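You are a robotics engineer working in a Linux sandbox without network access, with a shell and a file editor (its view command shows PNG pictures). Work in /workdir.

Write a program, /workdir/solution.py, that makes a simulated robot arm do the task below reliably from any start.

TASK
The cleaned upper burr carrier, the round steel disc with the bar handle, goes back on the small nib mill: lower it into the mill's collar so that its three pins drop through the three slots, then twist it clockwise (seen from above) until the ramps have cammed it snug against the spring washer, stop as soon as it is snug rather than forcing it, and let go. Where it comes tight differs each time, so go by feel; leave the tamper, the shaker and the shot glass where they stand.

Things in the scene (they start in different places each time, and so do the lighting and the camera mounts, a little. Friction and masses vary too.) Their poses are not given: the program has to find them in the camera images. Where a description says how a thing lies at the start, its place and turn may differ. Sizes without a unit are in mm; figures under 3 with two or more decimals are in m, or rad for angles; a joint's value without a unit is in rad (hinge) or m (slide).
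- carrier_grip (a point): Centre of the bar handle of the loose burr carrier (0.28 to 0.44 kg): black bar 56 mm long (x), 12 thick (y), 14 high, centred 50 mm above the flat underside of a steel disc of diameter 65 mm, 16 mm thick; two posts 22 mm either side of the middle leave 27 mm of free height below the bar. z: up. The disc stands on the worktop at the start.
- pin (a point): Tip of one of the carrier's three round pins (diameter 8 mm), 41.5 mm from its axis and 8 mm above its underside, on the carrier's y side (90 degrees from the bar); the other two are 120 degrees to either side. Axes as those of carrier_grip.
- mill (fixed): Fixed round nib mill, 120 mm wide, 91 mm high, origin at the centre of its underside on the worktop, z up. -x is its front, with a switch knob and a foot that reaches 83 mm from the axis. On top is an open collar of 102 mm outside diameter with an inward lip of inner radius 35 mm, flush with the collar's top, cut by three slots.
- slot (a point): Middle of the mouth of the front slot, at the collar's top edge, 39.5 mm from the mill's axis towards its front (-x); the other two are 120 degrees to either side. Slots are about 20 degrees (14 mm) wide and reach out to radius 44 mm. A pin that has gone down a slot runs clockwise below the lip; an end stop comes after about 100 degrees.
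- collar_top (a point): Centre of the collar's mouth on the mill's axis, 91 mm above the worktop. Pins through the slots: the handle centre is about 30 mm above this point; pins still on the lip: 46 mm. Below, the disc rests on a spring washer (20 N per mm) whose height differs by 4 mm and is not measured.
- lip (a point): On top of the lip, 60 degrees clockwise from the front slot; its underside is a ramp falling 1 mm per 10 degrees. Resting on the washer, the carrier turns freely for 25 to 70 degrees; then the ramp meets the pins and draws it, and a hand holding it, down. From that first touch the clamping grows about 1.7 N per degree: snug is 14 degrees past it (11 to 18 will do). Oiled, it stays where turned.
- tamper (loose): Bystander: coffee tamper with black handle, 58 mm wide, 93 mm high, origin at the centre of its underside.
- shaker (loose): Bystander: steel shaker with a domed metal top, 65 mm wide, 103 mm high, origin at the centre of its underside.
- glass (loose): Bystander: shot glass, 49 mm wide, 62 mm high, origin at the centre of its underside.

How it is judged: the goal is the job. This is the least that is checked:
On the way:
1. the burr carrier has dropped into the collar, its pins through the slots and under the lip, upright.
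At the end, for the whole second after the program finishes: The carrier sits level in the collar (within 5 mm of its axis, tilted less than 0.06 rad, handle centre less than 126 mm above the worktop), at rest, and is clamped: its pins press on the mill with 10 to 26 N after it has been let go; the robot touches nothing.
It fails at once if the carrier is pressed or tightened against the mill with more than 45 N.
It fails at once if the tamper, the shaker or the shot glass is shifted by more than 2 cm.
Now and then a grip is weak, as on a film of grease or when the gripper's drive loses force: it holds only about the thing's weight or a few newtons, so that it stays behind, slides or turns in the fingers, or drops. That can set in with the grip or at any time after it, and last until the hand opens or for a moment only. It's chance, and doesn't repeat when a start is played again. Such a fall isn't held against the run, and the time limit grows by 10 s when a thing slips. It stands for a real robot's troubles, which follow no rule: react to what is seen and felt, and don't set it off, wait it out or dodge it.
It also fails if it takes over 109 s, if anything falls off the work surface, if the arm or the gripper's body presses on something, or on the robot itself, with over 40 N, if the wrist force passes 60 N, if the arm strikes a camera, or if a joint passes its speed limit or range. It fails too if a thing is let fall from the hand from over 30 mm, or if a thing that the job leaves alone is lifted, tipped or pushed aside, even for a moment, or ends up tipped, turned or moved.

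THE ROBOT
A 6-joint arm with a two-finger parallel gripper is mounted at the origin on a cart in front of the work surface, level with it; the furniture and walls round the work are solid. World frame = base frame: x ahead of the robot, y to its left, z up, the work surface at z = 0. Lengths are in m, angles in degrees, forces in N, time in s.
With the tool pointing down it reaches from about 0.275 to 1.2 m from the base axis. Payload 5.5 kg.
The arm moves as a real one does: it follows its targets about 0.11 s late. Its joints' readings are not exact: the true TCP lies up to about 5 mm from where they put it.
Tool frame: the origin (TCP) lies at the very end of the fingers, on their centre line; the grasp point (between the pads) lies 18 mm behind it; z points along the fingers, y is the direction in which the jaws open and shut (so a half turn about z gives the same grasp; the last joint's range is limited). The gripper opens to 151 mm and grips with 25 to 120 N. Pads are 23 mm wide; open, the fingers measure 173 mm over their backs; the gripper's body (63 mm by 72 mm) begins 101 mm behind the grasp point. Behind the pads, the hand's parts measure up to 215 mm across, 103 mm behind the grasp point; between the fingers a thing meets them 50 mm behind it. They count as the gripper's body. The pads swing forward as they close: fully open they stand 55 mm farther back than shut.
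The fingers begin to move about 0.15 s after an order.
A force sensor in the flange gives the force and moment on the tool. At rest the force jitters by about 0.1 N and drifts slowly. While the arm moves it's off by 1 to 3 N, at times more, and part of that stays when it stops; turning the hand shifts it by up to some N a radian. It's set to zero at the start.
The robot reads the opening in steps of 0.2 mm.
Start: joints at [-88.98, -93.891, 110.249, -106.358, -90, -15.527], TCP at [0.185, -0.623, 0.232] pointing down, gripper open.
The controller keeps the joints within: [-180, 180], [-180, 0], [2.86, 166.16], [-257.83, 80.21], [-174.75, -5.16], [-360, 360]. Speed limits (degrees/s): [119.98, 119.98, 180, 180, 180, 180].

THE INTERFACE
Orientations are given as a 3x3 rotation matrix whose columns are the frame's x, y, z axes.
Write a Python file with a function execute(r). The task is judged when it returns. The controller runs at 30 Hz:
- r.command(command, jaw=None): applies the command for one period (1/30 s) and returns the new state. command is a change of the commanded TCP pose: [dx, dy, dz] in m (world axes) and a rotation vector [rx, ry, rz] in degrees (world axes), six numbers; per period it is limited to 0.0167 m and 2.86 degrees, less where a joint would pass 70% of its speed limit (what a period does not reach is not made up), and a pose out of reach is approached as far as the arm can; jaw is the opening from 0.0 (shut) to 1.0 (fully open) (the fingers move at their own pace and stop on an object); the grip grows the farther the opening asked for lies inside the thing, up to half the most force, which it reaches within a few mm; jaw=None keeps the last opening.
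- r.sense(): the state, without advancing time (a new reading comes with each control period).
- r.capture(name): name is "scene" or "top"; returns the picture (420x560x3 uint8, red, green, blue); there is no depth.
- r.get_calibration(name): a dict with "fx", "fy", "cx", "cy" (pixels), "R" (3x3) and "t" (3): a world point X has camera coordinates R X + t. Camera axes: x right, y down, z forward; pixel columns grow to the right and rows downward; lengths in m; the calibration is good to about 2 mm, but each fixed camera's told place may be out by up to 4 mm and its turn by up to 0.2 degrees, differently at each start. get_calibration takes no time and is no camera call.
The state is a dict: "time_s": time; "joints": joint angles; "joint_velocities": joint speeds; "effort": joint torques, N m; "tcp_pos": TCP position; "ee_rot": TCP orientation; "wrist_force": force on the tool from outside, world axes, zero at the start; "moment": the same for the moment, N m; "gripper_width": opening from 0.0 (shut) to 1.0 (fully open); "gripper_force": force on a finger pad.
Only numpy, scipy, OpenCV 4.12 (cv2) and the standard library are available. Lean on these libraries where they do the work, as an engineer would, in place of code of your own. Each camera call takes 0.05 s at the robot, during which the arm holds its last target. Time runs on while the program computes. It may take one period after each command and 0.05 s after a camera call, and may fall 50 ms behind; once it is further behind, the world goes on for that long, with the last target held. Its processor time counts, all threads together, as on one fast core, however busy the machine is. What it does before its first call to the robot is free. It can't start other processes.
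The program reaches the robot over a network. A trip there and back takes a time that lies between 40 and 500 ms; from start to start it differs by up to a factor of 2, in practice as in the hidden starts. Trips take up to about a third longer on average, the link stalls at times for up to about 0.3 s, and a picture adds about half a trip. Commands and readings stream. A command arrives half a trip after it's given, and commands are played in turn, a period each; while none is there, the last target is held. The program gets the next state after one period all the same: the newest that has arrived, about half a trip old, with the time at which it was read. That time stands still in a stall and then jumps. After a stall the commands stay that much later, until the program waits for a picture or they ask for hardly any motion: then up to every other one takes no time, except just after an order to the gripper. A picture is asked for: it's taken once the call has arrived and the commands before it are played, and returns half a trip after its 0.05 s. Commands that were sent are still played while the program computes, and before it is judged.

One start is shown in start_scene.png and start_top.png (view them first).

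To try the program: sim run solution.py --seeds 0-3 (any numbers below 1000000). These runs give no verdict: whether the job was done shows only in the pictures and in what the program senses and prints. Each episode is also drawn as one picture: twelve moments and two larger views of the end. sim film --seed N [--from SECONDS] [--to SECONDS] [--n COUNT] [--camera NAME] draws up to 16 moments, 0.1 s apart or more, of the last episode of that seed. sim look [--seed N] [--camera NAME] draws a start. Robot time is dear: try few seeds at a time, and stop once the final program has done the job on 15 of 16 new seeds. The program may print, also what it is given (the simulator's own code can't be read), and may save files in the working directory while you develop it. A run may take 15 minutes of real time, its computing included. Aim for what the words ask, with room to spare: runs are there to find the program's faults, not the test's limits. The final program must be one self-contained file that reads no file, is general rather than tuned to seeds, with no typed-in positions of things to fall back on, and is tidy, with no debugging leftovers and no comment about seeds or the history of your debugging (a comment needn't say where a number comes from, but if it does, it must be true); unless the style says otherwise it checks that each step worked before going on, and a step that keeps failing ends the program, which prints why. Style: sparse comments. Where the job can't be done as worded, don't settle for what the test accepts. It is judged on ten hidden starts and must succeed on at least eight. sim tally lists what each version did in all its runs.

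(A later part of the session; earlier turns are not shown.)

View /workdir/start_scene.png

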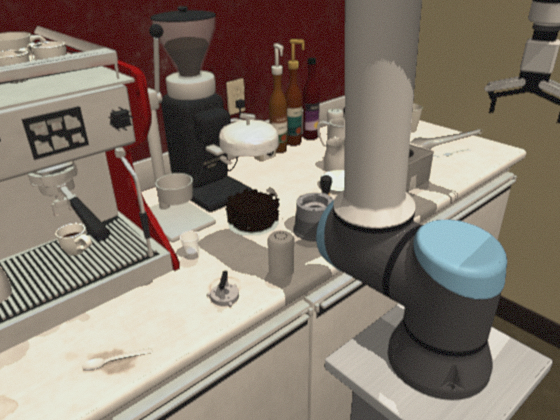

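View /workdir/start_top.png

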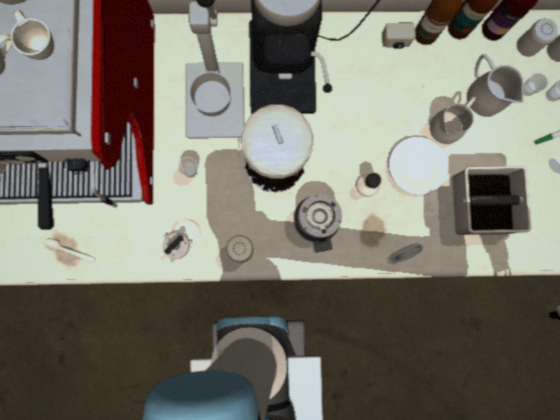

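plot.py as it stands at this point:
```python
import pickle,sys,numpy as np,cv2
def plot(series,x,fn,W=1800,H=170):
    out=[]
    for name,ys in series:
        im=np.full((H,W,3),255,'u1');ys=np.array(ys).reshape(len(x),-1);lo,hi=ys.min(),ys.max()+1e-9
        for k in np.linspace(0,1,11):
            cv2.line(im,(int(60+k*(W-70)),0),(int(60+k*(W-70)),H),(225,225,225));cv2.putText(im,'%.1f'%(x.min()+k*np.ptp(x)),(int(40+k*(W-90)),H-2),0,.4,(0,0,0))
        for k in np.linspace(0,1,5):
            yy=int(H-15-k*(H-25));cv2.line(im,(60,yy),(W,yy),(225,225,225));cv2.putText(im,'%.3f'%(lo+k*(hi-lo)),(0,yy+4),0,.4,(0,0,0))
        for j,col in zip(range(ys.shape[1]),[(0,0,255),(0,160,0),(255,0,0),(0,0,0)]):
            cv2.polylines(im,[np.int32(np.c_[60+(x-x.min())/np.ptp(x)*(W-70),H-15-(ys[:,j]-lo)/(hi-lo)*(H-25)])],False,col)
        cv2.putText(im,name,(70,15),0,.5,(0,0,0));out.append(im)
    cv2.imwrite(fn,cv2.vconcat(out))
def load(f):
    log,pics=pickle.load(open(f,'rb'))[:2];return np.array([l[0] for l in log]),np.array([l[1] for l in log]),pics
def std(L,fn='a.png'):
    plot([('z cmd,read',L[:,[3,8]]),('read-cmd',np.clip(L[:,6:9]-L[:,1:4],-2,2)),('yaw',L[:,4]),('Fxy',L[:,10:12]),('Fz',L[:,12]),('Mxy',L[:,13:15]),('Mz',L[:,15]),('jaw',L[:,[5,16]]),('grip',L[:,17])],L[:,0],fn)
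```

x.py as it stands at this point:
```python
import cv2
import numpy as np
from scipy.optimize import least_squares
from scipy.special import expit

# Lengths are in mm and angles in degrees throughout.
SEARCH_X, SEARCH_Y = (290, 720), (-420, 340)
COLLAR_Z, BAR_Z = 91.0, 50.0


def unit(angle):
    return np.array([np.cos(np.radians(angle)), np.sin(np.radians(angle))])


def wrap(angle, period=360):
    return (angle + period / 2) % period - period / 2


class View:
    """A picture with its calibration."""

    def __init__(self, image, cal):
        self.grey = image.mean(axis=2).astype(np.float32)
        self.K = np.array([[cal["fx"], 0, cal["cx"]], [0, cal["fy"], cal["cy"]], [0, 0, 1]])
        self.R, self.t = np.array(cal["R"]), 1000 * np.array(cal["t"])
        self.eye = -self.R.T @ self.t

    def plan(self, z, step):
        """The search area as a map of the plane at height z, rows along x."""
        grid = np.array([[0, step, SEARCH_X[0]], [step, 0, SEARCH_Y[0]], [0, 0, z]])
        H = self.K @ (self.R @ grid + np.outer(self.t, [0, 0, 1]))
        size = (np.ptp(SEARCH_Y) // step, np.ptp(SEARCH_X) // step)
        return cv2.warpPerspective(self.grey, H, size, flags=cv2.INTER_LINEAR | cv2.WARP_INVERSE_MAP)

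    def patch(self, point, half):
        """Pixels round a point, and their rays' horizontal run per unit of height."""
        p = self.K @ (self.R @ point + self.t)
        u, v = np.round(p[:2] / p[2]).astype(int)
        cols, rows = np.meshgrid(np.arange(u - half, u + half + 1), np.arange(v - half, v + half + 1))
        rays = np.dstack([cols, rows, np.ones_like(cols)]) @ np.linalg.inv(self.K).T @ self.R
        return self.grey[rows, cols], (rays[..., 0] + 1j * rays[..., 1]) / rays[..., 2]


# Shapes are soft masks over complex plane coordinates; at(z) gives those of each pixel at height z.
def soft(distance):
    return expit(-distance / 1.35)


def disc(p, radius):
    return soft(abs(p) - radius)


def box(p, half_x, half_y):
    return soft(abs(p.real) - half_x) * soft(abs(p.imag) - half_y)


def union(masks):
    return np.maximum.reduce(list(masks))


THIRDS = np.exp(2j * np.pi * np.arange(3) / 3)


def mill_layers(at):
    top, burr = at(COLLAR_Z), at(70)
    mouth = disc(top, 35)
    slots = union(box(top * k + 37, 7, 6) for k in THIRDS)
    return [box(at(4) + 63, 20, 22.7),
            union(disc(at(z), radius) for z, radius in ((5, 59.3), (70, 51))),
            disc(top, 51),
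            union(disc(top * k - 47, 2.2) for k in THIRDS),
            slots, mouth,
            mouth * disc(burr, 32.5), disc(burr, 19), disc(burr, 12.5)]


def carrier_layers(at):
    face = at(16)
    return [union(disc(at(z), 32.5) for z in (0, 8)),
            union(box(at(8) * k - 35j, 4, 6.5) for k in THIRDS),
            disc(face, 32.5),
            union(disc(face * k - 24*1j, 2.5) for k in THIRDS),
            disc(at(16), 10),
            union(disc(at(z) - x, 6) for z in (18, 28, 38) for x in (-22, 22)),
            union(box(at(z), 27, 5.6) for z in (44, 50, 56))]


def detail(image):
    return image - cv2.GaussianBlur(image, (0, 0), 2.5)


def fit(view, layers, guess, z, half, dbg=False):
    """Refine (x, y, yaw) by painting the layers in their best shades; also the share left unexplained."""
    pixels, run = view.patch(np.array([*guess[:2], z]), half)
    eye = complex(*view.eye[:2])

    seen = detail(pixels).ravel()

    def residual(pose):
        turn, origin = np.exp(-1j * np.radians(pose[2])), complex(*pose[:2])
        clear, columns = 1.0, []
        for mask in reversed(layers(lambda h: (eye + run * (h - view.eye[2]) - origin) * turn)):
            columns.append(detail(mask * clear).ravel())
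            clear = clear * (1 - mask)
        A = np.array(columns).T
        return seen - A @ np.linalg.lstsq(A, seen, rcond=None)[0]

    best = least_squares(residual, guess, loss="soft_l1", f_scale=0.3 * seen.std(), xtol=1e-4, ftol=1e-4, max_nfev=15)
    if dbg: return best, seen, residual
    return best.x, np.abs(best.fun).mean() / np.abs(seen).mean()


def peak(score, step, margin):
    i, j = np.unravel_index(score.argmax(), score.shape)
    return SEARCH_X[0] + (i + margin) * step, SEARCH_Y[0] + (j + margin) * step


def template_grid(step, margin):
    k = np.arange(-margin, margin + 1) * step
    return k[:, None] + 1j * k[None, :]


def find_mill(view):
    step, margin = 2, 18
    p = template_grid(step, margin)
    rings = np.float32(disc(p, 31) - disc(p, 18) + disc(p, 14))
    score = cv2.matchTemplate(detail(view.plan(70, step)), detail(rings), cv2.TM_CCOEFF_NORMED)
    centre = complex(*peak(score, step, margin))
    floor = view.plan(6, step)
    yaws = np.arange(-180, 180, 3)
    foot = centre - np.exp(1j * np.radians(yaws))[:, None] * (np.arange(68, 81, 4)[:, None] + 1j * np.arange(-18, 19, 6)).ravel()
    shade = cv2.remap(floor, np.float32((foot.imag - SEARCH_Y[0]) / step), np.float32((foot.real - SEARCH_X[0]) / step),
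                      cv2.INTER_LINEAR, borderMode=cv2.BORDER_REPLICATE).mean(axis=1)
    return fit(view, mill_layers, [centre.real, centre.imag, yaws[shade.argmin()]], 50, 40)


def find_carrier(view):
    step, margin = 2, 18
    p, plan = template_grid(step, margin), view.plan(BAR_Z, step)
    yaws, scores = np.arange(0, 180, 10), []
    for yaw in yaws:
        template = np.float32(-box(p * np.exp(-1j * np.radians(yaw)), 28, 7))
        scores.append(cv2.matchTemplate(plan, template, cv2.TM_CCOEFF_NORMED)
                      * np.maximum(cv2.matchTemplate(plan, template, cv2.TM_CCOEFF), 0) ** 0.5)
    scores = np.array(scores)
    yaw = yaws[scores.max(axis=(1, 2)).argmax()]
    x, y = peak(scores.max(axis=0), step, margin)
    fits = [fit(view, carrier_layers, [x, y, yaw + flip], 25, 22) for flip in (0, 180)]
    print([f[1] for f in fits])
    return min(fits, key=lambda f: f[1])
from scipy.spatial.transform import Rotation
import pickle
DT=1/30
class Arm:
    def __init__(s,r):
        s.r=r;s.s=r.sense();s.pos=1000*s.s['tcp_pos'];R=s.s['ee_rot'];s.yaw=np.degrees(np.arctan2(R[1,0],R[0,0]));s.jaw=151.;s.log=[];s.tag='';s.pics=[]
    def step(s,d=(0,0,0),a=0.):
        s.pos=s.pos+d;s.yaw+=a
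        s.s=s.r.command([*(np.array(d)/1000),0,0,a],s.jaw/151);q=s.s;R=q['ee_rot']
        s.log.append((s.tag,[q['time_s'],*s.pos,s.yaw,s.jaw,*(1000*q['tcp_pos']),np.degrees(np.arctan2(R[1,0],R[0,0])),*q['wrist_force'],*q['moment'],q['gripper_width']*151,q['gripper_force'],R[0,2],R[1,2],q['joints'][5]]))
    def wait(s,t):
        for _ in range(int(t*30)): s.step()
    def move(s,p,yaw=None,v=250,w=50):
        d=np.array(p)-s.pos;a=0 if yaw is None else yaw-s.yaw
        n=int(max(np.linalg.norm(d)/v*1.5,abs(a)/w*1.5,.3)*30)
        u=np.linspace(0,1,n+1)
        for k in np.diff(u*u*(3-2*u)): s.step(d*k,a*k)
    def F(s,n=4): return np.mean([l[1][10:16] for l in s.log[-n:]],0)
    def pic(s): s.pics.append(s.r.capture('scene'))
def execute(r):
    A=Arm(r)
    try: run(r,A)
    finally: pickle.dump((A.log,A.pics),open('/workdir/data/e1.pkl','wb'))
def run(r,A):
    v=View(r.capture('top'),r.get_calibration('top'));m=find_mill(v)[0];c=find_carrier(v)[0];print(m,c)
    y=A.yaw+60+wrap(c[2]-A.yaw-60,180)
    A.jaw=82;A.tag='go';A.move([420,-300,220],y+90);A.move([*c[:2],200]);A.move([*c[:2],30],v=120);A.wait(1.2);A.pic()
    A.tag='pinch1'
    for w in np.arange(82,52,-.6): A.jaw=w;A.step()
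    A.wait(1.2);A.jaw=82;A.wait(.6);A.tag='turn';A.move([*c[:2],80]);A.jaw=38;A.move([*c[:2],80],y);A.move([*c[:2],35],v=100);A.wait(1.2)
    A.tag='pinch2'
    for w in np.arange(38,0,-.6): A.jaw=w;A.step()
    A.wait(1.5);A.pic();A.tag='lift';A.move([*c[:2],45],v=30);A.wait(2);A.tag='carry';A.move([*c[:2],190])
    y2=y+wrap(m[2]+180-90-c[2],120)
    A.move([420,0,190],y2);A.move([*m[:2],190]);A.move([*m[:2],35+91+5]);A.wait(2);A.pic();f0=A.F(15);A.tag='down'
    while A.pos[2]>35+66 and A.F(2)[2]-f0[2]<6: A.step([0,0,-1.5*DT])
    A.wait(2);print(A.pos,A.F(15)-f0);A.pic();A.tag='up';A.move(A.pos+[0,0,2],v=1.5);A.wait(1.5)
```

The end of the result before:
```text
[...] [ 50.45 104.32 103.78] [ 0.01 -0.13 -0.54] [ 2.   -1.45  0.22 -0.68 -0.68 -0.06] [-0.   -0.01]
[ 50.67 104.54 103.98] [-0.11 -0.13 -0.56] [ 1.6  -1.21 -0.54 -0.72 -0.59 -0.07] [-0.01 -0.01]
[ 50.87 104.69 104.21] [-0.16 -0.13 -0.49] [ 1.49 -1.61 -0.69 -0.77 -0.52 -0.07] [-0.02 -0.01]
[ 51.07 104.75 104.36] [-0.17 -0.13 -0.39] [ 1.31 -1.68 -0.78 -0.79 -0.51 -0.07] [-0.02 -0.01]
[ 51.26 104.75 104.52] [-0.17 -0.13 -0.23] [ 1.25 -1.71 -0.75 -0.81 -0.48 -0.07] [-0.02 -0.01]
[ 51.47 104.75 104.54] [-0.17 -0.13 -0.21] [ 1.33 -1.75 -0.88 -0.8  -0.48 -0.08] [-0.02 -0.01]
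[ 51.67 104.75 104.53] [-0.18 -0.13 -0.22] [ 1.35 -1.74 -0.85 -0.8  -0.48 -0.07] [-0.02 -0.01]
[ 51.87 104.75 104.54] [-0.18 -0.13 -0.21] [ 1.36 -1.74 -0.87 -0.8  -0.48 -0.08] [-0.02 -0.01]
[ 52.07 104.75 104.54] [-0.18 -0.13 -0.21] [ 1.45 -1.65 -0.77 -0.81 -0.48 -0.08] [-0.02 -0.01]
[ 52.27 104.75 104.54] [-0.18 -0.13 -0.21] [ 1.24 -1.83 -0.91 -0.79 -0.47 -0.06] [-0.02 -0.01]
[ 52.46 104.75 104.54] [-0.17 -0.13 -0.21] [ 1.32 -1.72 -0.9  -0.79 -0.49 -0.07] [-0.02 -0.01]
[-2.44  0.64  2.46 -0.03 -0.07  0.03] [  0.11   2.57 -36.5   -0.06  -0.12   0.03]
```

```bash
cd /workdir; cat > solution.py <<'E'
"""Put the burr carrier into the mill's collar and twist it snug. Units: mm, degrees, N, N m."""
import cv2
import numpy as np
from scipy.ndimage import uniform_filter1d
from scipy.optimize import least_squares
from scipy.special import expit

DT = 1 / 30
SEARCH_X, SEARCH_Y = (290, 720), (-420, 340)
TRAVEL_X, TRAVEL_Z = 450, 190  # a lane in front of the tall things and above the low ones
JAW_RANGE = 151
BAR_LENGTH, BAR_WIDTH, BAR_Z = 56, 12, 50
COLLAR_Z = 91
GRIP_Z = 35  # TCP above the carrier's underside
ON_LIP_Z, SEATED_Z = COLLAR_Z - 4, COLLAR_Z - 20  # heights of that underside
LEVER = 0.39  # m, force sensor to that underside
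RAMP = 0.1  # mm per degree
SNUG = 13.0  # degrees past the first touch
THIRDS = np.exp(2j * np.pi * np.arange(3) / 3)


class Failure(Exception):
    pass


class Slip(Exception):
    pass


def unit(angle):
    return np.array([np.cos(np.radians(angle)), np.sin(np.radians(angle))])


def wrap(angle, period=360):
    return (angle + period / 2) % period - period / 2


def deadband(value, width):
    size = np.linalg.norm(value)
    return value * max(size - width, 0) / max(size, width)


# Vision

class View:
    def __init__(self, r):
        cal = r.get_calibration("top")
        self.grey = r.capture("top").mean(axis=2).astype(np.float32)
        self.K = np.array([[cal["fx"], 0, cal["cx"]], [0, cal["fy"], cal["cy"]], [0, 0, 1]])
        self.R, self.t = np.array(cal["R"]), 1000 * np.array(cal["t"])
        self.eye = -self.R.T @ self.t

    def plan(self, z, step):
        """The search area as a map of the plane at height z, rows along x."""
        grid = np.array([[0, step, SEARCH_X[0]], [step, 0, SEARCH_Y[0]], [0, 0, z]])
        H = self.K @ (self.R @ grid + np.outer(self.t, [0, 0, 1]))
        size = (np.ptp(SEARCH_Y) // step, np.ptp(SEARCH_X) // step)
        return cv2.warpPerspective(self.grey, H, size, flags=cv2.INTER_LINEAR | cv2.WARP_INVERSE_MAP)

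    def patch(self, point, half):
        """Pixels round a point, and their rays' horizontal run per unit of height."""
        p = self.K @ (self.R @ point + self.t)
        u, v = np.round(p[:2] / p[2]).astype(int)
        cols, rows = np.meshgrid(np.arange(u - half, u + half + 1), np.arange(v - half, v + half + 1))
        rays = np.dstack([cols, rows, np.ones_like(cols)]) @ np.linalg.inv(self.K).T @ self.R
        return self.grey[rows, cols], (rays[..., 0] + 1j * rays[..., 1]) / rays[..., 2]


# Shapes are soft masks over complex plane coordinates; at(z) gives each pixel's at height z.
def soft(distance):
    return expit(-distance / 1.35)


def disc(p, radius):
    return soft(abs(p) - radius)


def box(p, half_x, half_y):
    return soft(abs(p.real) - half_x) * soft(abs(p.imag) - half_y)


def union(masks):
    return np.maximum.reduce(list(masks))


def mill_layers(at):
    """Foot, body, collar, screws, slots, mouth and the lower burr's rings."""
    top, burr = at(COLLAR_Z), at(SEATED_Z - 1)
    mouth = disc(top, 35)
    return [box(at(4) + 63, 20, 22.7),
            union([disc(at(5), 59.3), disc(burr, 51)]),
            disc(top, 51),
            union(disc(top * k - 47, 2.2) for k in THIRDS),
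            union(box(top * k + 37, 7, 6) for k in THIRDS),
            mouth, mouth * disc(burr, 32.5), disc(burr, 19), disc(burr, 12.5)]


def carrier_layers(at):
    """Rim, pins, face, screws, hub, posts and bar."""
    face = at(16)
    return [union(disc(at(z), 32.5) for z in (0, 8)),
            union(box(at(8) * k - 35j, 4, 6.5) for k in THIRDS),
            disc(face, 32.5),
            union(disc(face * k - 24j, 2.5) for k in THIRDS),
            disc(face, 10),
            union(disc(at(z) - x, 6) for z in (18, 28, 38) for x in (-22, 22)),
            union(box(at(z), 27, 5.6) for z in (44, 50, 56))]


def detail(image):
    return image - cv2.GaussianBlur(image, (0, 0), 2.5)


def fit(view, layers, guess, base, half):
    """Refine (x, y, yaw) by painting the layers in their best shades; also the share left unexplained."""
    pixels, run = view.patch(np.array([*guess[:2], base + 35]), half)
    eye, seen = complex(*view.eye[:2]), detail(pixels).ravel()

    def residual(pose):
        turn, origin = np.exp(-1j * np.radians(pose[2])), complex(*pose[:2])
        clear, columns = 1.0, []
        for mask in reversed(layers(lambda z: (eye + run * (base + z - view.eye[2]) - origin) * turn)):
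            columns.append(detail(mask * clear).ravel())
            clear = clear * (1 - mask)
        A = np.array(columns).T
        return seen - A @ np.linalg.lstsq(A, seen, rcond=None)[0]

    best = least_squares(residual, guess, loss="soft_l1", f_scale=0.3 * seen.std(),
                         xtol=1e-4, ftol=1e-4, max_nfev=15)
    return best.x, best.fun.var() / seen.var()


STEP, MARGIN = 2, 18
TEMPLATE = STEP * np.add.outer(np.arange(-MARGIN, MARGIN + 1), 1j * np.arange(-MARGIN, MARGIN + 1))


def peaks(score, count):
    score = score.copy()
    for _ in range(count):
        i, j = np.unravel_index(score.argmax(), score.shape)
        yield i, j, SEARCH_X[0] + (i + MARGIN) * STEP, SEARCH_Y[0] + (j + MARGIN) * STEP
        cv2.circle(score, (j, i), MARGIN, 0, -1)


def find_mill(view):
    rings = np.float32(disc(TEMPLATE, 32) - disc(TEMPLATE, 18.5) + disc(TEMPLATE, 13))
    score = cv2.matchTemplate(detail(view.plan(SEATED_Z, STEP)), detail(rings), cv2.TM_CCOEFF_NORMED)
    floor, yaws = view.plan(4, STEP), np.arange(-180, 180, 3)
    foot = np.exp(1j * np.radians(yaws))[:, None] * np.add.outer([-68, -74, -80], 6j * np.arange(-3, 4)).ravel()
    for _, _, x, y in peaks(score, 3):
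        shade = cv2.remap(floor, np.float32((y + foot.imag - SEARCH_Y[0]) / STEP),
                          np.float32((x + foot.real - SEARCH_X[0]) / STEP),
                          cv2.INTER_LINEAR, borderMode=cv2.BORDER_REPLICATE).mean(axis=1)
        # The darkest directions are the foot's, or those of a shadow or the mill's own flank.
        dips = [k for k in np.argsort(shade) if shade[k] <= np.take(shade, range(k - 5, k + 6), mode="wrap").min()]
        pose, misfit = min((fit(view, mill_layers, [x, y, yaws[k]], 0, 42) for k in dips[:2]), key=lambda f: f[1])
        if misfit < 0.6:
            return pose
    raise Failure("the mill is not to be seen")


def find_carrier(view, base=0):
    """Pose of the carrier if it stands upright at height base, and the misfit."""
    plan, yaws, scores = view.plan(base + BAR_Z, STEP), np.arange(0, 180, 10), []
    for yaw in yaws:
        bar = np.float32(-box(TEMPLATE * np.exp(-1j * np.radians(yaw)), BAR_LENGTH / 2, 7))
        contrast = np.maximum(cv2.matchTemplate(plan, bar, cv2.TM_CCOEFF), 0)
        scores.append(cv2.matchTemplate(plan, bar, cv2.TM_CCOEFF_NORMED) * np.sqrt(contrast))
    scores = np.array(scores)
    return min((fit(view, carrier_layers, [x, y, yaws[scores[:, i, j].argmax()] + flip], base, 22)
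                for i, j, x, y in peaks(scores.max(axis=0), 3) for flip in (0, 180)), key=lambda f: f[1])


# Motion

class Arm:
    """Keeps the commanded pose (tool pointing down) and a record of the readings."""

    def __init__(self, r):
        self.r, self.time, self.record = r, -1, []
        self.read(r.sense())
        self.pos, self.yaw, self.jaw = self.at.copy(), self.heading, JAW_RANGE
        self.home = self.pos.copy()
        self.holding, self.weakened = False, False

    def read(self, state):
        if state["time_s"] <= self.time:
            return
        R = state["ee_rot"]
        heading = np.degrees(np.arctan2(R[1][0], R[0][0]))
        self.heading = self.heading + wrap(heading - self.heading) if self.record else heading
        self.time, self.at = state["time_s"], 1000 * np.array(state["tcp_pos"])
        self.width, self.grip = JAW_RANGE * state["gripper_width"], state["gripper_force"]
        self.record.append([*state["wrist_force"], *state["moment"], self.heading, self.at[2], self.width, self.grip])

    def wrench(self, count=2):
        return np.mean(self.record[-count:], axis=0)[:6]

    def step(self, shift=(0, 0, 0), turn=0.0):
        self.pos, self.yaw = self.pos + shift, self.yaw + turn
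        self.read(self.r.command([*np.divide(shift, 1000), 0, 0, turn], self.jaw / JAW_RANGE))
        if self.holding:
            self.weakened |= self.grip < 25
            if self.width < 3:
                self.holding = False
                raise Slip("the carrier left the fingers")

    def settle(self, count=10):
        """Come to rest and return the wrench; a picture returns only after all commands are played."""
        self.r.capture("top")
        end = len(self.record) + count + 5
        while len(self.record) < end:
            self.step()
        return self.wrench(count)

    def move(self, *points, yaw=None, speed=280, rate=70):
        path = np.array([self.pos, *points], float)
        turn = 0 if yaw is None else yaw - self.yaw
        along = np.r_[0, np.cumsum(np.linalg.norm(np.diff(path, axis=0), axis=1) + 1e-6)]
        count = int(max(along[-1] / speed, abs(turn) / rate) / DT) + 2
        share = np.r_[np.zeros(6), np.linspace(0, 1, count), np.ones(6)]
        poses = np.column_stack([np.interp(share * along[-1], along, axis) for axis in path.T] + [share * turn])
        for change in np.diff(uniform_filter1d(poses, 11, axis=0, mode="nearest"), axis=0):
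            self.step(change[:3], change[3])

    def to_height(self, z, speed=100):
        self.move([*self.pos[:2], z], speed=speed)

    def travel(self, target, yaw):
        self.to_height(TRAVEL_Z, 200)
        via = [[min(x, TRAVEL_X), y, TRAVEL_Z] for x, y in (self.pos[:2], target[:2])]
        self.move(*via, [*target[:2], TRAVEL_Z], yaw=yaw)

    def open(self, width):
        self.holding, self.weakened, self.jaw = False, False, width
        for _ in range(120):
            self.step()
            if abs(self.width - width) < 2:
                return
        raise Failure("the fingers do not open")

    def pinch(self, size, squeeze):
        """Close slowly on a thing, which slides to the middle; returns where it stood from the TCP."""
        rest, first = self.settle(), len(self.record) - 1
        while self.jaw > size - 1:
            self.jaw -= 16 * DT
            self.step()
        self.jaw = max(size - squeeze, 0)
        self.settle(3)
        rows = np.array(self.record[first:])
        side = unit(self.yaw - 90)
        push, widths = sideways(rows[:, :6] - rest) @ side, rows[:, 8]
        touching = np.flatnonzero((abs(push) > 0.35) & (widths > size + 0.5))
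        if not len(touching):
            return np.zeros(2)
        k = touching[0]
        return side * np.sign(push[touching].sum()) * (widths[max(k - 1, 0):k + 1].mean() - size) / 2

    def holds_bar(self):
        return 5 < self.width < BAR_WIDTH + 1 and self.grip > 35

    def lower(self, floor, free, limit, lead):
        """Go down, yielding sideways, until the load passes the limit; False if the floor comes first.

        The target never leads the last reading by more than lead, which bounds the force at any delay.
        """
        while self.at[2] > floor:
            load = self.wrench() - free
            if load[2] > limit:
                return True
            aside = np.clip(0.5 * deadband(sideways(load), 0.7), -1, 1) * DT
            down = np.clip(self.pos[2] - self.at[2] + lead, 0, 4 * lead * DT)
            self.step([*aside, -down], np.clip(10 * deadband(load[5], 0.05), -1, 1) * DT)
        return False


def sideways(load):
    """Horizontal force at the carrier, from the moments, which drift less than the forces."""
    return np.stack([-load[..., 4], load[..., 3]], axis=-1) / LEVER


# The job

class Job:
    def __init__(self, r):
        self.arm = Arm(r)
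        view = View(r)
        self.mill = find_mill(view)
        self.carrier, misfit = find_carrier(view)
        if misfit > 0.65:
            raise Failure("the carrier is not to be seen")
        print("mill", self.mill.round(1), "carrier", self.carrier.round(1))

    def pick(self):
        """Centre the bar between the fingers both ways, which also ties the camera to the hand, and lift it."""
        arm, place = self.arm, self.carrier[:2]
        yaw = wrap(self.carrier[2] + 45, 180) - 45
        cross = yaw + 90 if abs(yaw + 90 - arm.yaw) < abs(yaw - 90 - arm.yaw) else yaw - 90
        arm.jaw = BAR_LENGTH + 26
        arm.travel(place, cross)
        arm.to_height(GRIP_Z - 3, 150)
        self.offset = arm.pinch(BAR_LENGTH, 1.5)
        if abs(arm.width - BAR_LENGTH) > 4:
            raise Slip("the bar's ends were not between the fingers")
        arm.open(BAR_LENGTH + 12)
        arm.to_height(GRIP_Z + 35)
        arm.jaw = BAR_WIDTH + 26
        arm.move(arm.pos, yaw=yaw)
        arm.to_height(GRIP_Z)
        empty = arm.settle(6)
        self.offset += arm.pinch(BAR_WIDTH, BAR_WIDTH)
        self.pin_angle = self.carrier[2] + 90 - yaw
        if not arm.holds_bar():
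            raise Slip("no firm grip on the bar")
        arm.holding = True
        arm.to_height(GRIP_Z + 10, 30)
        self.weight = empty[2] - arm.settle()[2]
        print("offset", self.offset.round(1), "weight", self.weight.round(1))

    def insert(self):
        arm = self.arm
        yaw = wrap(self.mill[2] + 180 - self.pin_angle - arm.yaw, 120) + arm.yaw
        arm.travel(self.mill[:2] + self.offset, yaw)
        lip = COLLAR_Z + GRIP_Z
        arm.to_height(lip + 5)
        for attempt in range(6):
            free = arm.settle()
            hit = arm.lower(lip - 28, free, self.weight + 2, 1.8)
            touch = arm.at[2]
            arm.to_height(touch - 0.7)
            load = arm.settle() - free
            spot = 1000 * np.array([-load[4] - LEVER * load[0], load[3] - LEVER * load[1]]) / load[2]
            print("depth", lip - touch, load.round(2), spot, arm.pos, arm.yaw, arm.time)
            if lip - touch > 7:
                self.rest = free[2] + self.weight
                return
            arm.to_height(touch + 1.5)
            arm.move(arm.pos - [*(2 * spot / np.linalg.norm(spot)), 0])
        raise Failure("blocked")

    def twist(self):
        arm = self.arm
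        start = arm.yaw
        arm.to_height(arm.pos[2] + (arm.wrench(8)[2] - self.rest) / 7.2)
        arm.move(arm.pos, yaw=start - 12, rate=20)
        arm.to_height(arm.pos[2] + (arm.settle()[2] - self.rest) / 7.2)
        zero = arm.settle()
        print("rest", zero[2] - self.rest, arm.time)
        while arm.wrench()[2] - zero[2] > -7 and start - arm.yaw < 90:
            arm.step(turn=-np.clip(arm.yaw - arm.heading + 3, 0, 6 * DT))
        print("stopped", start - arm.yaw, (arm.settle() - zero).round(2))
        arm.move(arm.pos - [0, 0, 1.0], yaw=arm.yaw - 2, rate=2)
        print("stopped", start - arm.yaw, (arm.settle() - zero).round(2))
        arm.open(36)
        print("open", (arm.settle() - zero).round(2))
        arm.to_height(arm.pos[2] + 50)

    def run(self):
        self.pick()
        self.insert()
        self.twist()


def execute(r):
    cv2.setNumThreads(1)
    try:
        Job(r).run()
    except Failure as reason:
        print("Stopped:", reason)
E
cat > harness.py <<'E'

# ---- development harness ----
import pickle, traceback
_exec = execute
class Spy:
    def __init__(s,r):
        s.r=r;q=r.sense();s.pos=1000*q['tcp_pos'];R=q['ee_rot'];s.yaw=np.degrees(np.arctan2(R[1,0],R[0,0]));s.log=[];s.pics=[];s.jaw=151;s.tag='run'
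    def sense(s): return s.r.sense()
    def get_calibration(s,n): return s.r.get_calibration(n)
    def capture(s,n):
        p=s.r.capture(n)
        if not s.pics: s.pics.append(p)
        return p
    def command(s,c,jaw=None):
        q=s.r.command(c,jaw);s.pos=s.pos+1000*np.array(c[:3]);s.yaw+=c[5];R=q['ee_rot'];s.jaw=jaw*151
        s.log.append((s.tag,[q['time_s'],*s.pos,s.yaw,s.jaw,*(1000*q['tcp_pos']),s.yaw+wrap(np.degrees(np.arctan2(R[1,0],R[0,0]))-s.yaw),*q['wrist_force'],*q['moment'],q['gripper_width']*151,q['gripper_force'],R[0,2],R[1,2],q['joints'][5]]))
        return q
def press(S):
    held=[l[1] for l in S.log if l[1][17]>30][-1]
    a=Arm(S);a.pos=S.pos.copy();a.yaw=a.heading=S.yaw;a.jaw=0;S.tag='prep';a.settle();a.settle()
    a.move([held[1],held[2],held[3]+26],speed=80);f=a.settle();S.tag='press'
    while a.wrench()[2]-f[2]<31 and a.pos[2]>held[3]+10:
        a.step([0,0,-np.clip(a.pos[2]-a.at[2]+(.8+.06*max(a.wrench()[2]-f[2],0)),0,(2.5 if a.wrench()[2]-f[2]<1 else .8)*DT)])
    S.tag='done';a.to_height(a.pos[2]+20,20)
    Q=np.array([l[1] for l in S.log if l[0]=='press']);F=Q[:,12]-f[2];k=F>4;F=F[k];z=Q[k,8];res=[]
    for kn in np.arange(7,30,.25):
        A=np.c_[F*0+1,F,np.maximum(F-kn,0)];c=np.linalg.lstsq(A,z,rcond=None)[0];res.append((np.std(A@c-z),kn,c[1],c[2]))
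    print('KNEE',np.round(min(res),3))
def execute(r):
    S=Spy(r)
    try:
        _exec(S);print('END',r.sense()['time_s'])
        if PRESS: press(S)
    except Exception: print(traceback.format_exc())
    c=r.get_calibration('top');n='/workdir/data/r_%08.0f.pkl'%(abs(c['t'][0])*1e8);print(n)
    pickle.dump((S.log,S.pics,c),open(n,'wb'))
PRESS=True
E
cat solution.py harness.py > x.py; sim run x.py --seeds 0-2
```

```text
seed 0: ran (17.31 s, 0.42 s of it while the program computed)
  peaks (forces smoothed over 0.04 s; joint_speed as a share of its limit): {'wrist_N': 17.4, 'joint_speed': 0.46}
  printed:
    mill [470.9 105.8 -28.1] carrier [ 445.9 -224.4  107.7]
    Traceback (most recent call last):
      File "/workdir/x.py", line 401, in execute
        _exec(S);print('END',r.sense()['time_s'])
        ~~~~~^^^
      File "/workdir/x.py", line 367, in execute
        Job(r).run()
        ~~~~~~~~~~^^
      File "/workdir/x.py", line 359, in run
        self.pick()
        ~~~~~~~~~^^
      File "/workdir/x.py", line 314, in pick
        raise Slip("no firm grip on the bar")
    program.Slip: no firm grip on the bar
    
    /workdir/data/r_02573947.pkl
seed 1: ran (18.17 s, 0.39 s of it while the program computed)
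  peaks (forces smoothed over 0.04 s; joint_speed as a share of its limit): {'wrist_N': 15.92, 'joint_speed': 0.38}
  printed:
    mill [ 503.2 -255.3   25.3] carrier [552.2 100.2 339.8]
    Traceback (most recent call last):
      File "/workdir/x.py", line 401, in execute
        _exec(S);print('END',r.sense()['time_s'])
        ~~~~~^^^
      File "/workdir/x.py", line 367, in execute
        Job(r).run()
        ~~~~~~~~~~^^
      File "/workdir/x.py", line 359, in run
        self.pick()
        ~~~~~~~~~^^
      File "/workdir/x.py", line 314, in pick
        raise Slip("no firm grip on the bar")
    program.Slip: no firm grip on the bar
    
    /workdir/data/r_03416983.pkl
seed 2: ran (16.54 s, 0.42 s of it while the program computed)
  peaks (forces smoothed over 0.04 s; joint_speed as a share of its limit): {'wrist_N': 17.19, 'joint_speed': 0.38}
  printed:
    mill [533.4 139.6 -23.1] carrier [ 440.8 -148.7  317.2]
    Traceback (most recent call last):
      File "/workdir/x.py", line 401, in execute
        _exec(S);print('END',r.sense()['time_s'])
        ~~~~~^^^
      File "/workdir/x.py", line 367, in execute
        Job(r).run()
        ~~~~~~~~~~^^
      File "/workdir/x.py", line 359, in run
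        self.pick()
        ~~~~~~~~~^^
      File "/workdir/x.py", line 314, in pick
        raise Slip("no firm grip on the bar")
    program.Slip: no firm grip on the bar
    
    /workdir/data/r_02117413.pkl
seed 0 drawn, picture: /workdir/pics/film_16_0.png
seed 1 drawn, picture: /workdir/pics/film_16_1.png
seed 2 drawn, picture: /workdir/pics/film_16_2.png
3 run
```

```bash
cd /workdir; python3 -c "
from plot import *
np.set_printoptions(precision=2,suppress=True,linewidth=200)
for f in ('02573947','03416983','02117413'):
  T,L,p=load('data/r_%s.pkl'%f);print(L[-16:][:,[0,5,16,17]].T)
std(L)"
```

View /workdir/pics/film_16_1.png

```text
[[14.91 14.94 14.97 15.01 15.04 15.07 15.11 15.14 15.55 15.58 15.6  15.65 15.68 15.71 15.74 15.78]
 [14.53 14.   13.47 12.93 12.4  11.87 11.33 10.8   0.    0.    0.    0.    0.    0.    0.    0.  ]
 [20.58 19.92 19.47 18.81 18.37 17.92 17.26 16.82 11.29 11.29 11.29 11.29 11.29 11.29 11.29 11.29]
 [ 0.    0.    0.    0.    0.    0.57  0.47  0.49 14.63 14.64 14.63 14.63 14.63 14.63 14.63 14.63]]
[[15.88 15.91 15.94 15.97 16.01 16.04 16.07 16.11 16.48 16.52 16.55 16.58 16.62 16.65 16.68 16.72]
 [14.53 14.   13.47 12.93 12.4  11.87 11.33 10.8   0.    0.    0.    0.    0.    0.    0.    0.  ]
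 [20.58 19.92 19.47 18.81 18.37 17.7  17.26 16.82 11.29 11.29 11.29 11.29 11.29 11.29 11.29 11.29]
 [ 0.69  0.67  0.66  0.65  0.65  0.64  0.64  0.63 14.41 14.62 14.62 14.62 14.62 14.62 14.62 14.61]]
[[14.39 14.43 14.47 14.5  14.53 14.55 14.6  14.63 14.88 14.92 14.96 14.98 15.03 15.05 15.08 15.12]
 [14.53 14.   13.47 12.93 12.4  11.87 11.33 10.8   0.    0.    0.    0.    0.    0.    0.    0.  ]
 [18.81 18.37 17.7  17.26 16.82 16.38 15.71 15.05 11.29 11.29 11.29 11.29 11.29 11.29 11.29 11.29]
 [ 0.23  0.56  0.56  0.56  0.22  0.31  0.54  0.54 13.27 14.62 14.66 14.67 14.67 14.67 14.67 14.67]]
```

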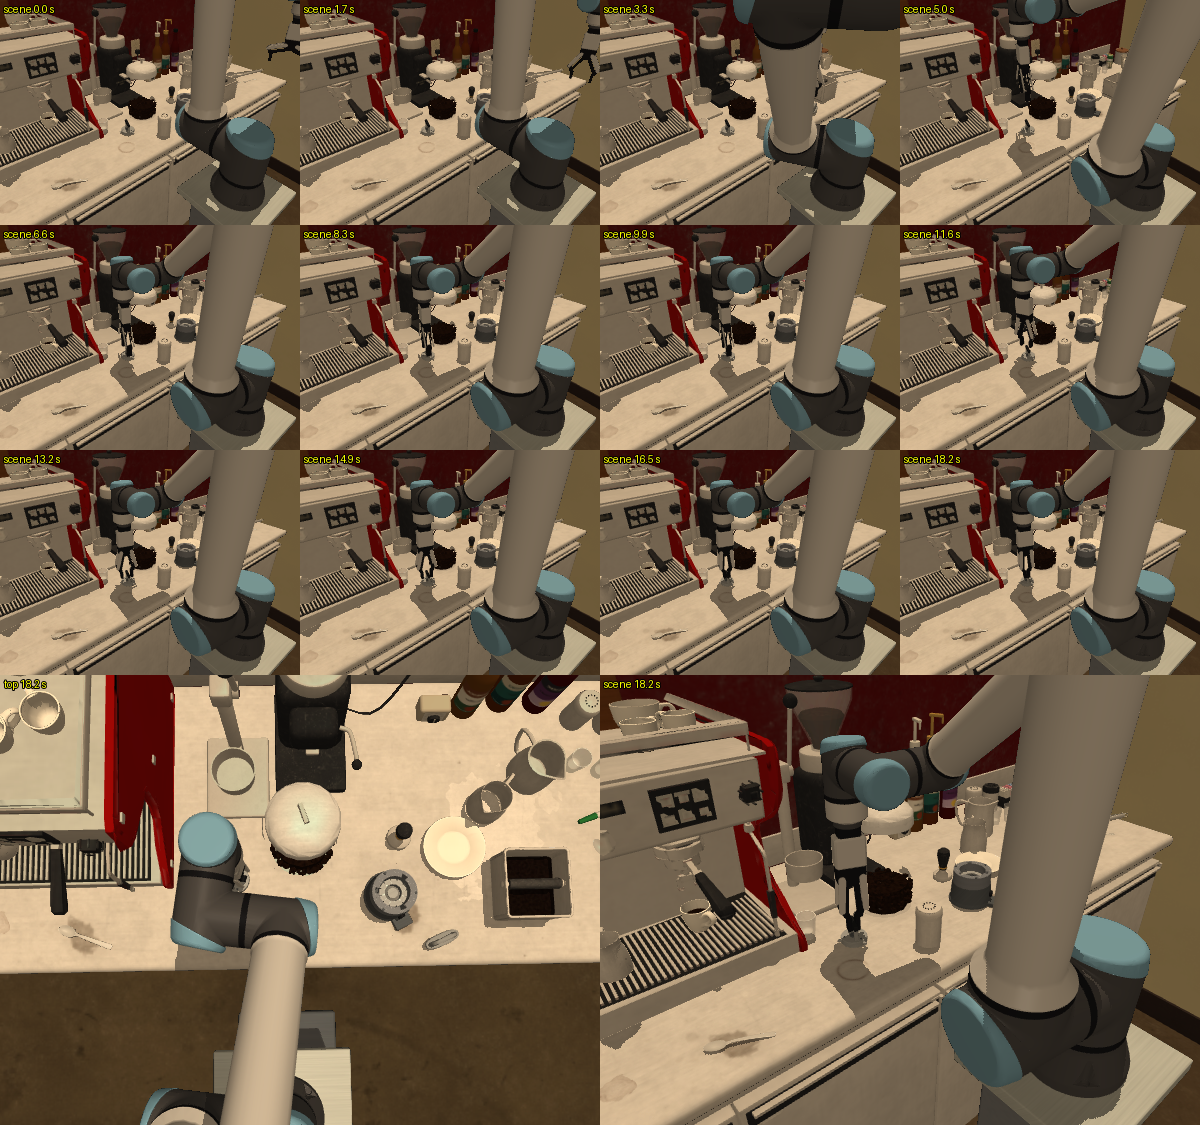

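```bash
cd /workdir; python3 - <<'E'
s=open('solution.py').read()
s=s.replace('''        self.jaw = max(size - squeeze, 0)
        self.settle(3)
        rows''','''        self.wait(lambda: self.width < size + 0.5)
        rows''').replace("def pinch(self, size, squeeze)","def pinch(self, size)")
s=s.replace('''        for _ in range(120):
            self.step()
            if abs(self.width - width) < 2:
                return
        raise Failure("the fingers do not open")
''','''        if not self.wait(lambda: abs(self.width - width) < 2, 4):
            raise Failure("the fingers do not open")

    def squeeze(self):
        self.jaw = 0
        self.holding = self.wait(lambda: self.grip > 45 or self.width < 3) and self.width > 5
        return self.holding
''')
s=s.replace('''    def holds_bar(self):
        return 5 < self.width < BAR_WIDTH + 1 and self.grip > 35

''','')
s=s.replace('''    def settle(''','''    def wait(self, done, timeout=2.0):
        end = self.time + timeout
        while not done() and self.time < end:
            self.step()
        return done()

    def settle(''')
s=s.replace("arm.pinch(BAR_LENGTH, 1.5)","arm.pinch(BAR_LENGTH)").replace("arm.pinch(BAR_WIDTH, BAR_WIDTH)","arm.pinch(BAR_WIDTH)")
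s=s.replace("if not arm.holds_bar():","if not arm.squeeze():").replace("        arm.holding = True\n","")
open('solution.py','w').write(s)
E
sed -i 's/a.jaw=0;S.tag/a.jaw=0;a.step();S.tag/' harness.py
cat solution.py harness.py > x.py; sim run x.py --seeds 0-2
```

```text
seed 0: ran (61.33 s, 0.77 s of it while the program computed)
  peaks (forces smoothed over 0.04 s; joint_speed as a share of its limit): {'wrist_N': 35.24, 'joint_speed': 0.46}
  printed:
    mill [470.9 105.8 -28.1] carrier [ 445.9 -224.4  107.7]
    offset [-1.9 -4.1] weight 3.9
    depth 22.633417430961487 [-2.100e+00  1.600e-01  1.053e+01  1.100e-01  7.800e-01  1.000e-02] [4.27605245 4.48364987] [469.85245759 102.57910642 102.66658257] -118.2748001553802 29.5583
    rest 0.4475260661603364 33.5333
    stopped 77.3999999999964 [  2.36 -12.07 -10.01  -1.35  -1.6    0.58]
    stopped 79.39999999999637 [ -4.09 -11.78   3.42  -1.3    0.89   0.43]
    open [ -1.6  -10.6   -0.67  -0.7    0.02   0.07]
    END 50.1083
    KNEE [ 1.600e-02  2.075e+01 -3.200e-02 -2.000e-02]
    /workdir/data/r_02573947.pkl
seed 1: ran (20.25 s, 0.61 s of it while the program computed)
  peaks (forces smoothed over 0.04 s; joint_speed as a share of its limit): {'wrist_N': 15.93, 'joint_speed': 0.38}
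  printed:
    mill [ 503.2 -255.3   25.3] carrier [552.2 100.2 339.8]
    offset [ 6. -8.] weight 2.1
    Traceback (most recent call last):
      File "/workdir/x.py", line 404, in execute
        _exec(S);print('END',r.sense()['time_s'])
        ~~~~~^^^
      File "/workdir/x.py", line 370, in execute
        Job(r).run()
        ~~~~~~~~~~^^
      File "/workdir/x.py", line 363, in run
        self.insert()
        ~~~~~~~~~~~^^
      File "/workdir/x.py", line 326, in insert
        arm.travel(self.mill[:2] + self.offset, yaw)
        ~~~~~~~~~~^^^^^^^^^^^^^^^^^^^^^^^^^^^^^^^^^^
      File "/workdir/x.py", line 236, in travel
        self.to_height(TRAVEL_Z, 200)
        ~~~~~~~~~~~~~~^^^^^^^^^^^^^^^
      File "/workdir/x.py", line 233, in to_height
        self.move([*self.pos[:2], z], speed=speed)
        ~~~~~~~~~^^^^^^^^^^^^^^^^^^^^^^^^^^^^^^^^^
      File "/workdir/x.py", line 230, in move
        self.step(change[:3], change[3])
        ~~~~~~~~~^^^^^^^^^^^^^^^^^^^^^^^
      File "/workdir/x.py", line 206, in step
        raise Slip("the carrier left the fingers")
    program.Slip: the carrier left the fingers
    
    /workdir/data/r_03416983.pkl
seed 2: ran (56.05 s, 0.56 s of it while the program computed)
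  peaks (forces smoothed over 0.04 s; joint_speed as a share of its limit): {'wrist_N': 33.96, 'joint_speed': 0.38}
  printed:
    mill [533.4 139.6 -23.1] carrier [ 440.8 -148.7  317.2]
    offset [-3.4 -3.6] weight 4.5
    depth 22.168841757496978 [-2.10e+00  2.00e-02  1.21e+01  1.10e-01  7.80e-01  1.00e-02] [3.0191618 8.3108011] [531.02536791 135.88686761 103.13115824] -53.37771955392757 26.3417
    rest 0.3604156763031463 29.7417
    stopped 71.65937775723916 [ 2.51 -3.11 -8.58 -0.54 -1.74  0.39]
    stopped 73.65937775723913 [-2.49 -3.01  3.33 -0.56  0.17  0.32]
    open [-1.05 -1.82 -0.55 -0.1  -0.18  0.01]
    END 45.1917
    KNEE [ 1.6e-02  2.1e+01 -3.5e-02 -2.2e-02]
    /workdir/data/r_02117413.pkl
seed 0 drawn, picture: /workdir/pics/film_19_0.png
seed 1 drawn, picture: /workdir/pics/film_19_1.png
seed 2 drawn, picture: /workdir/pics/film_19_2.png
3 run
```

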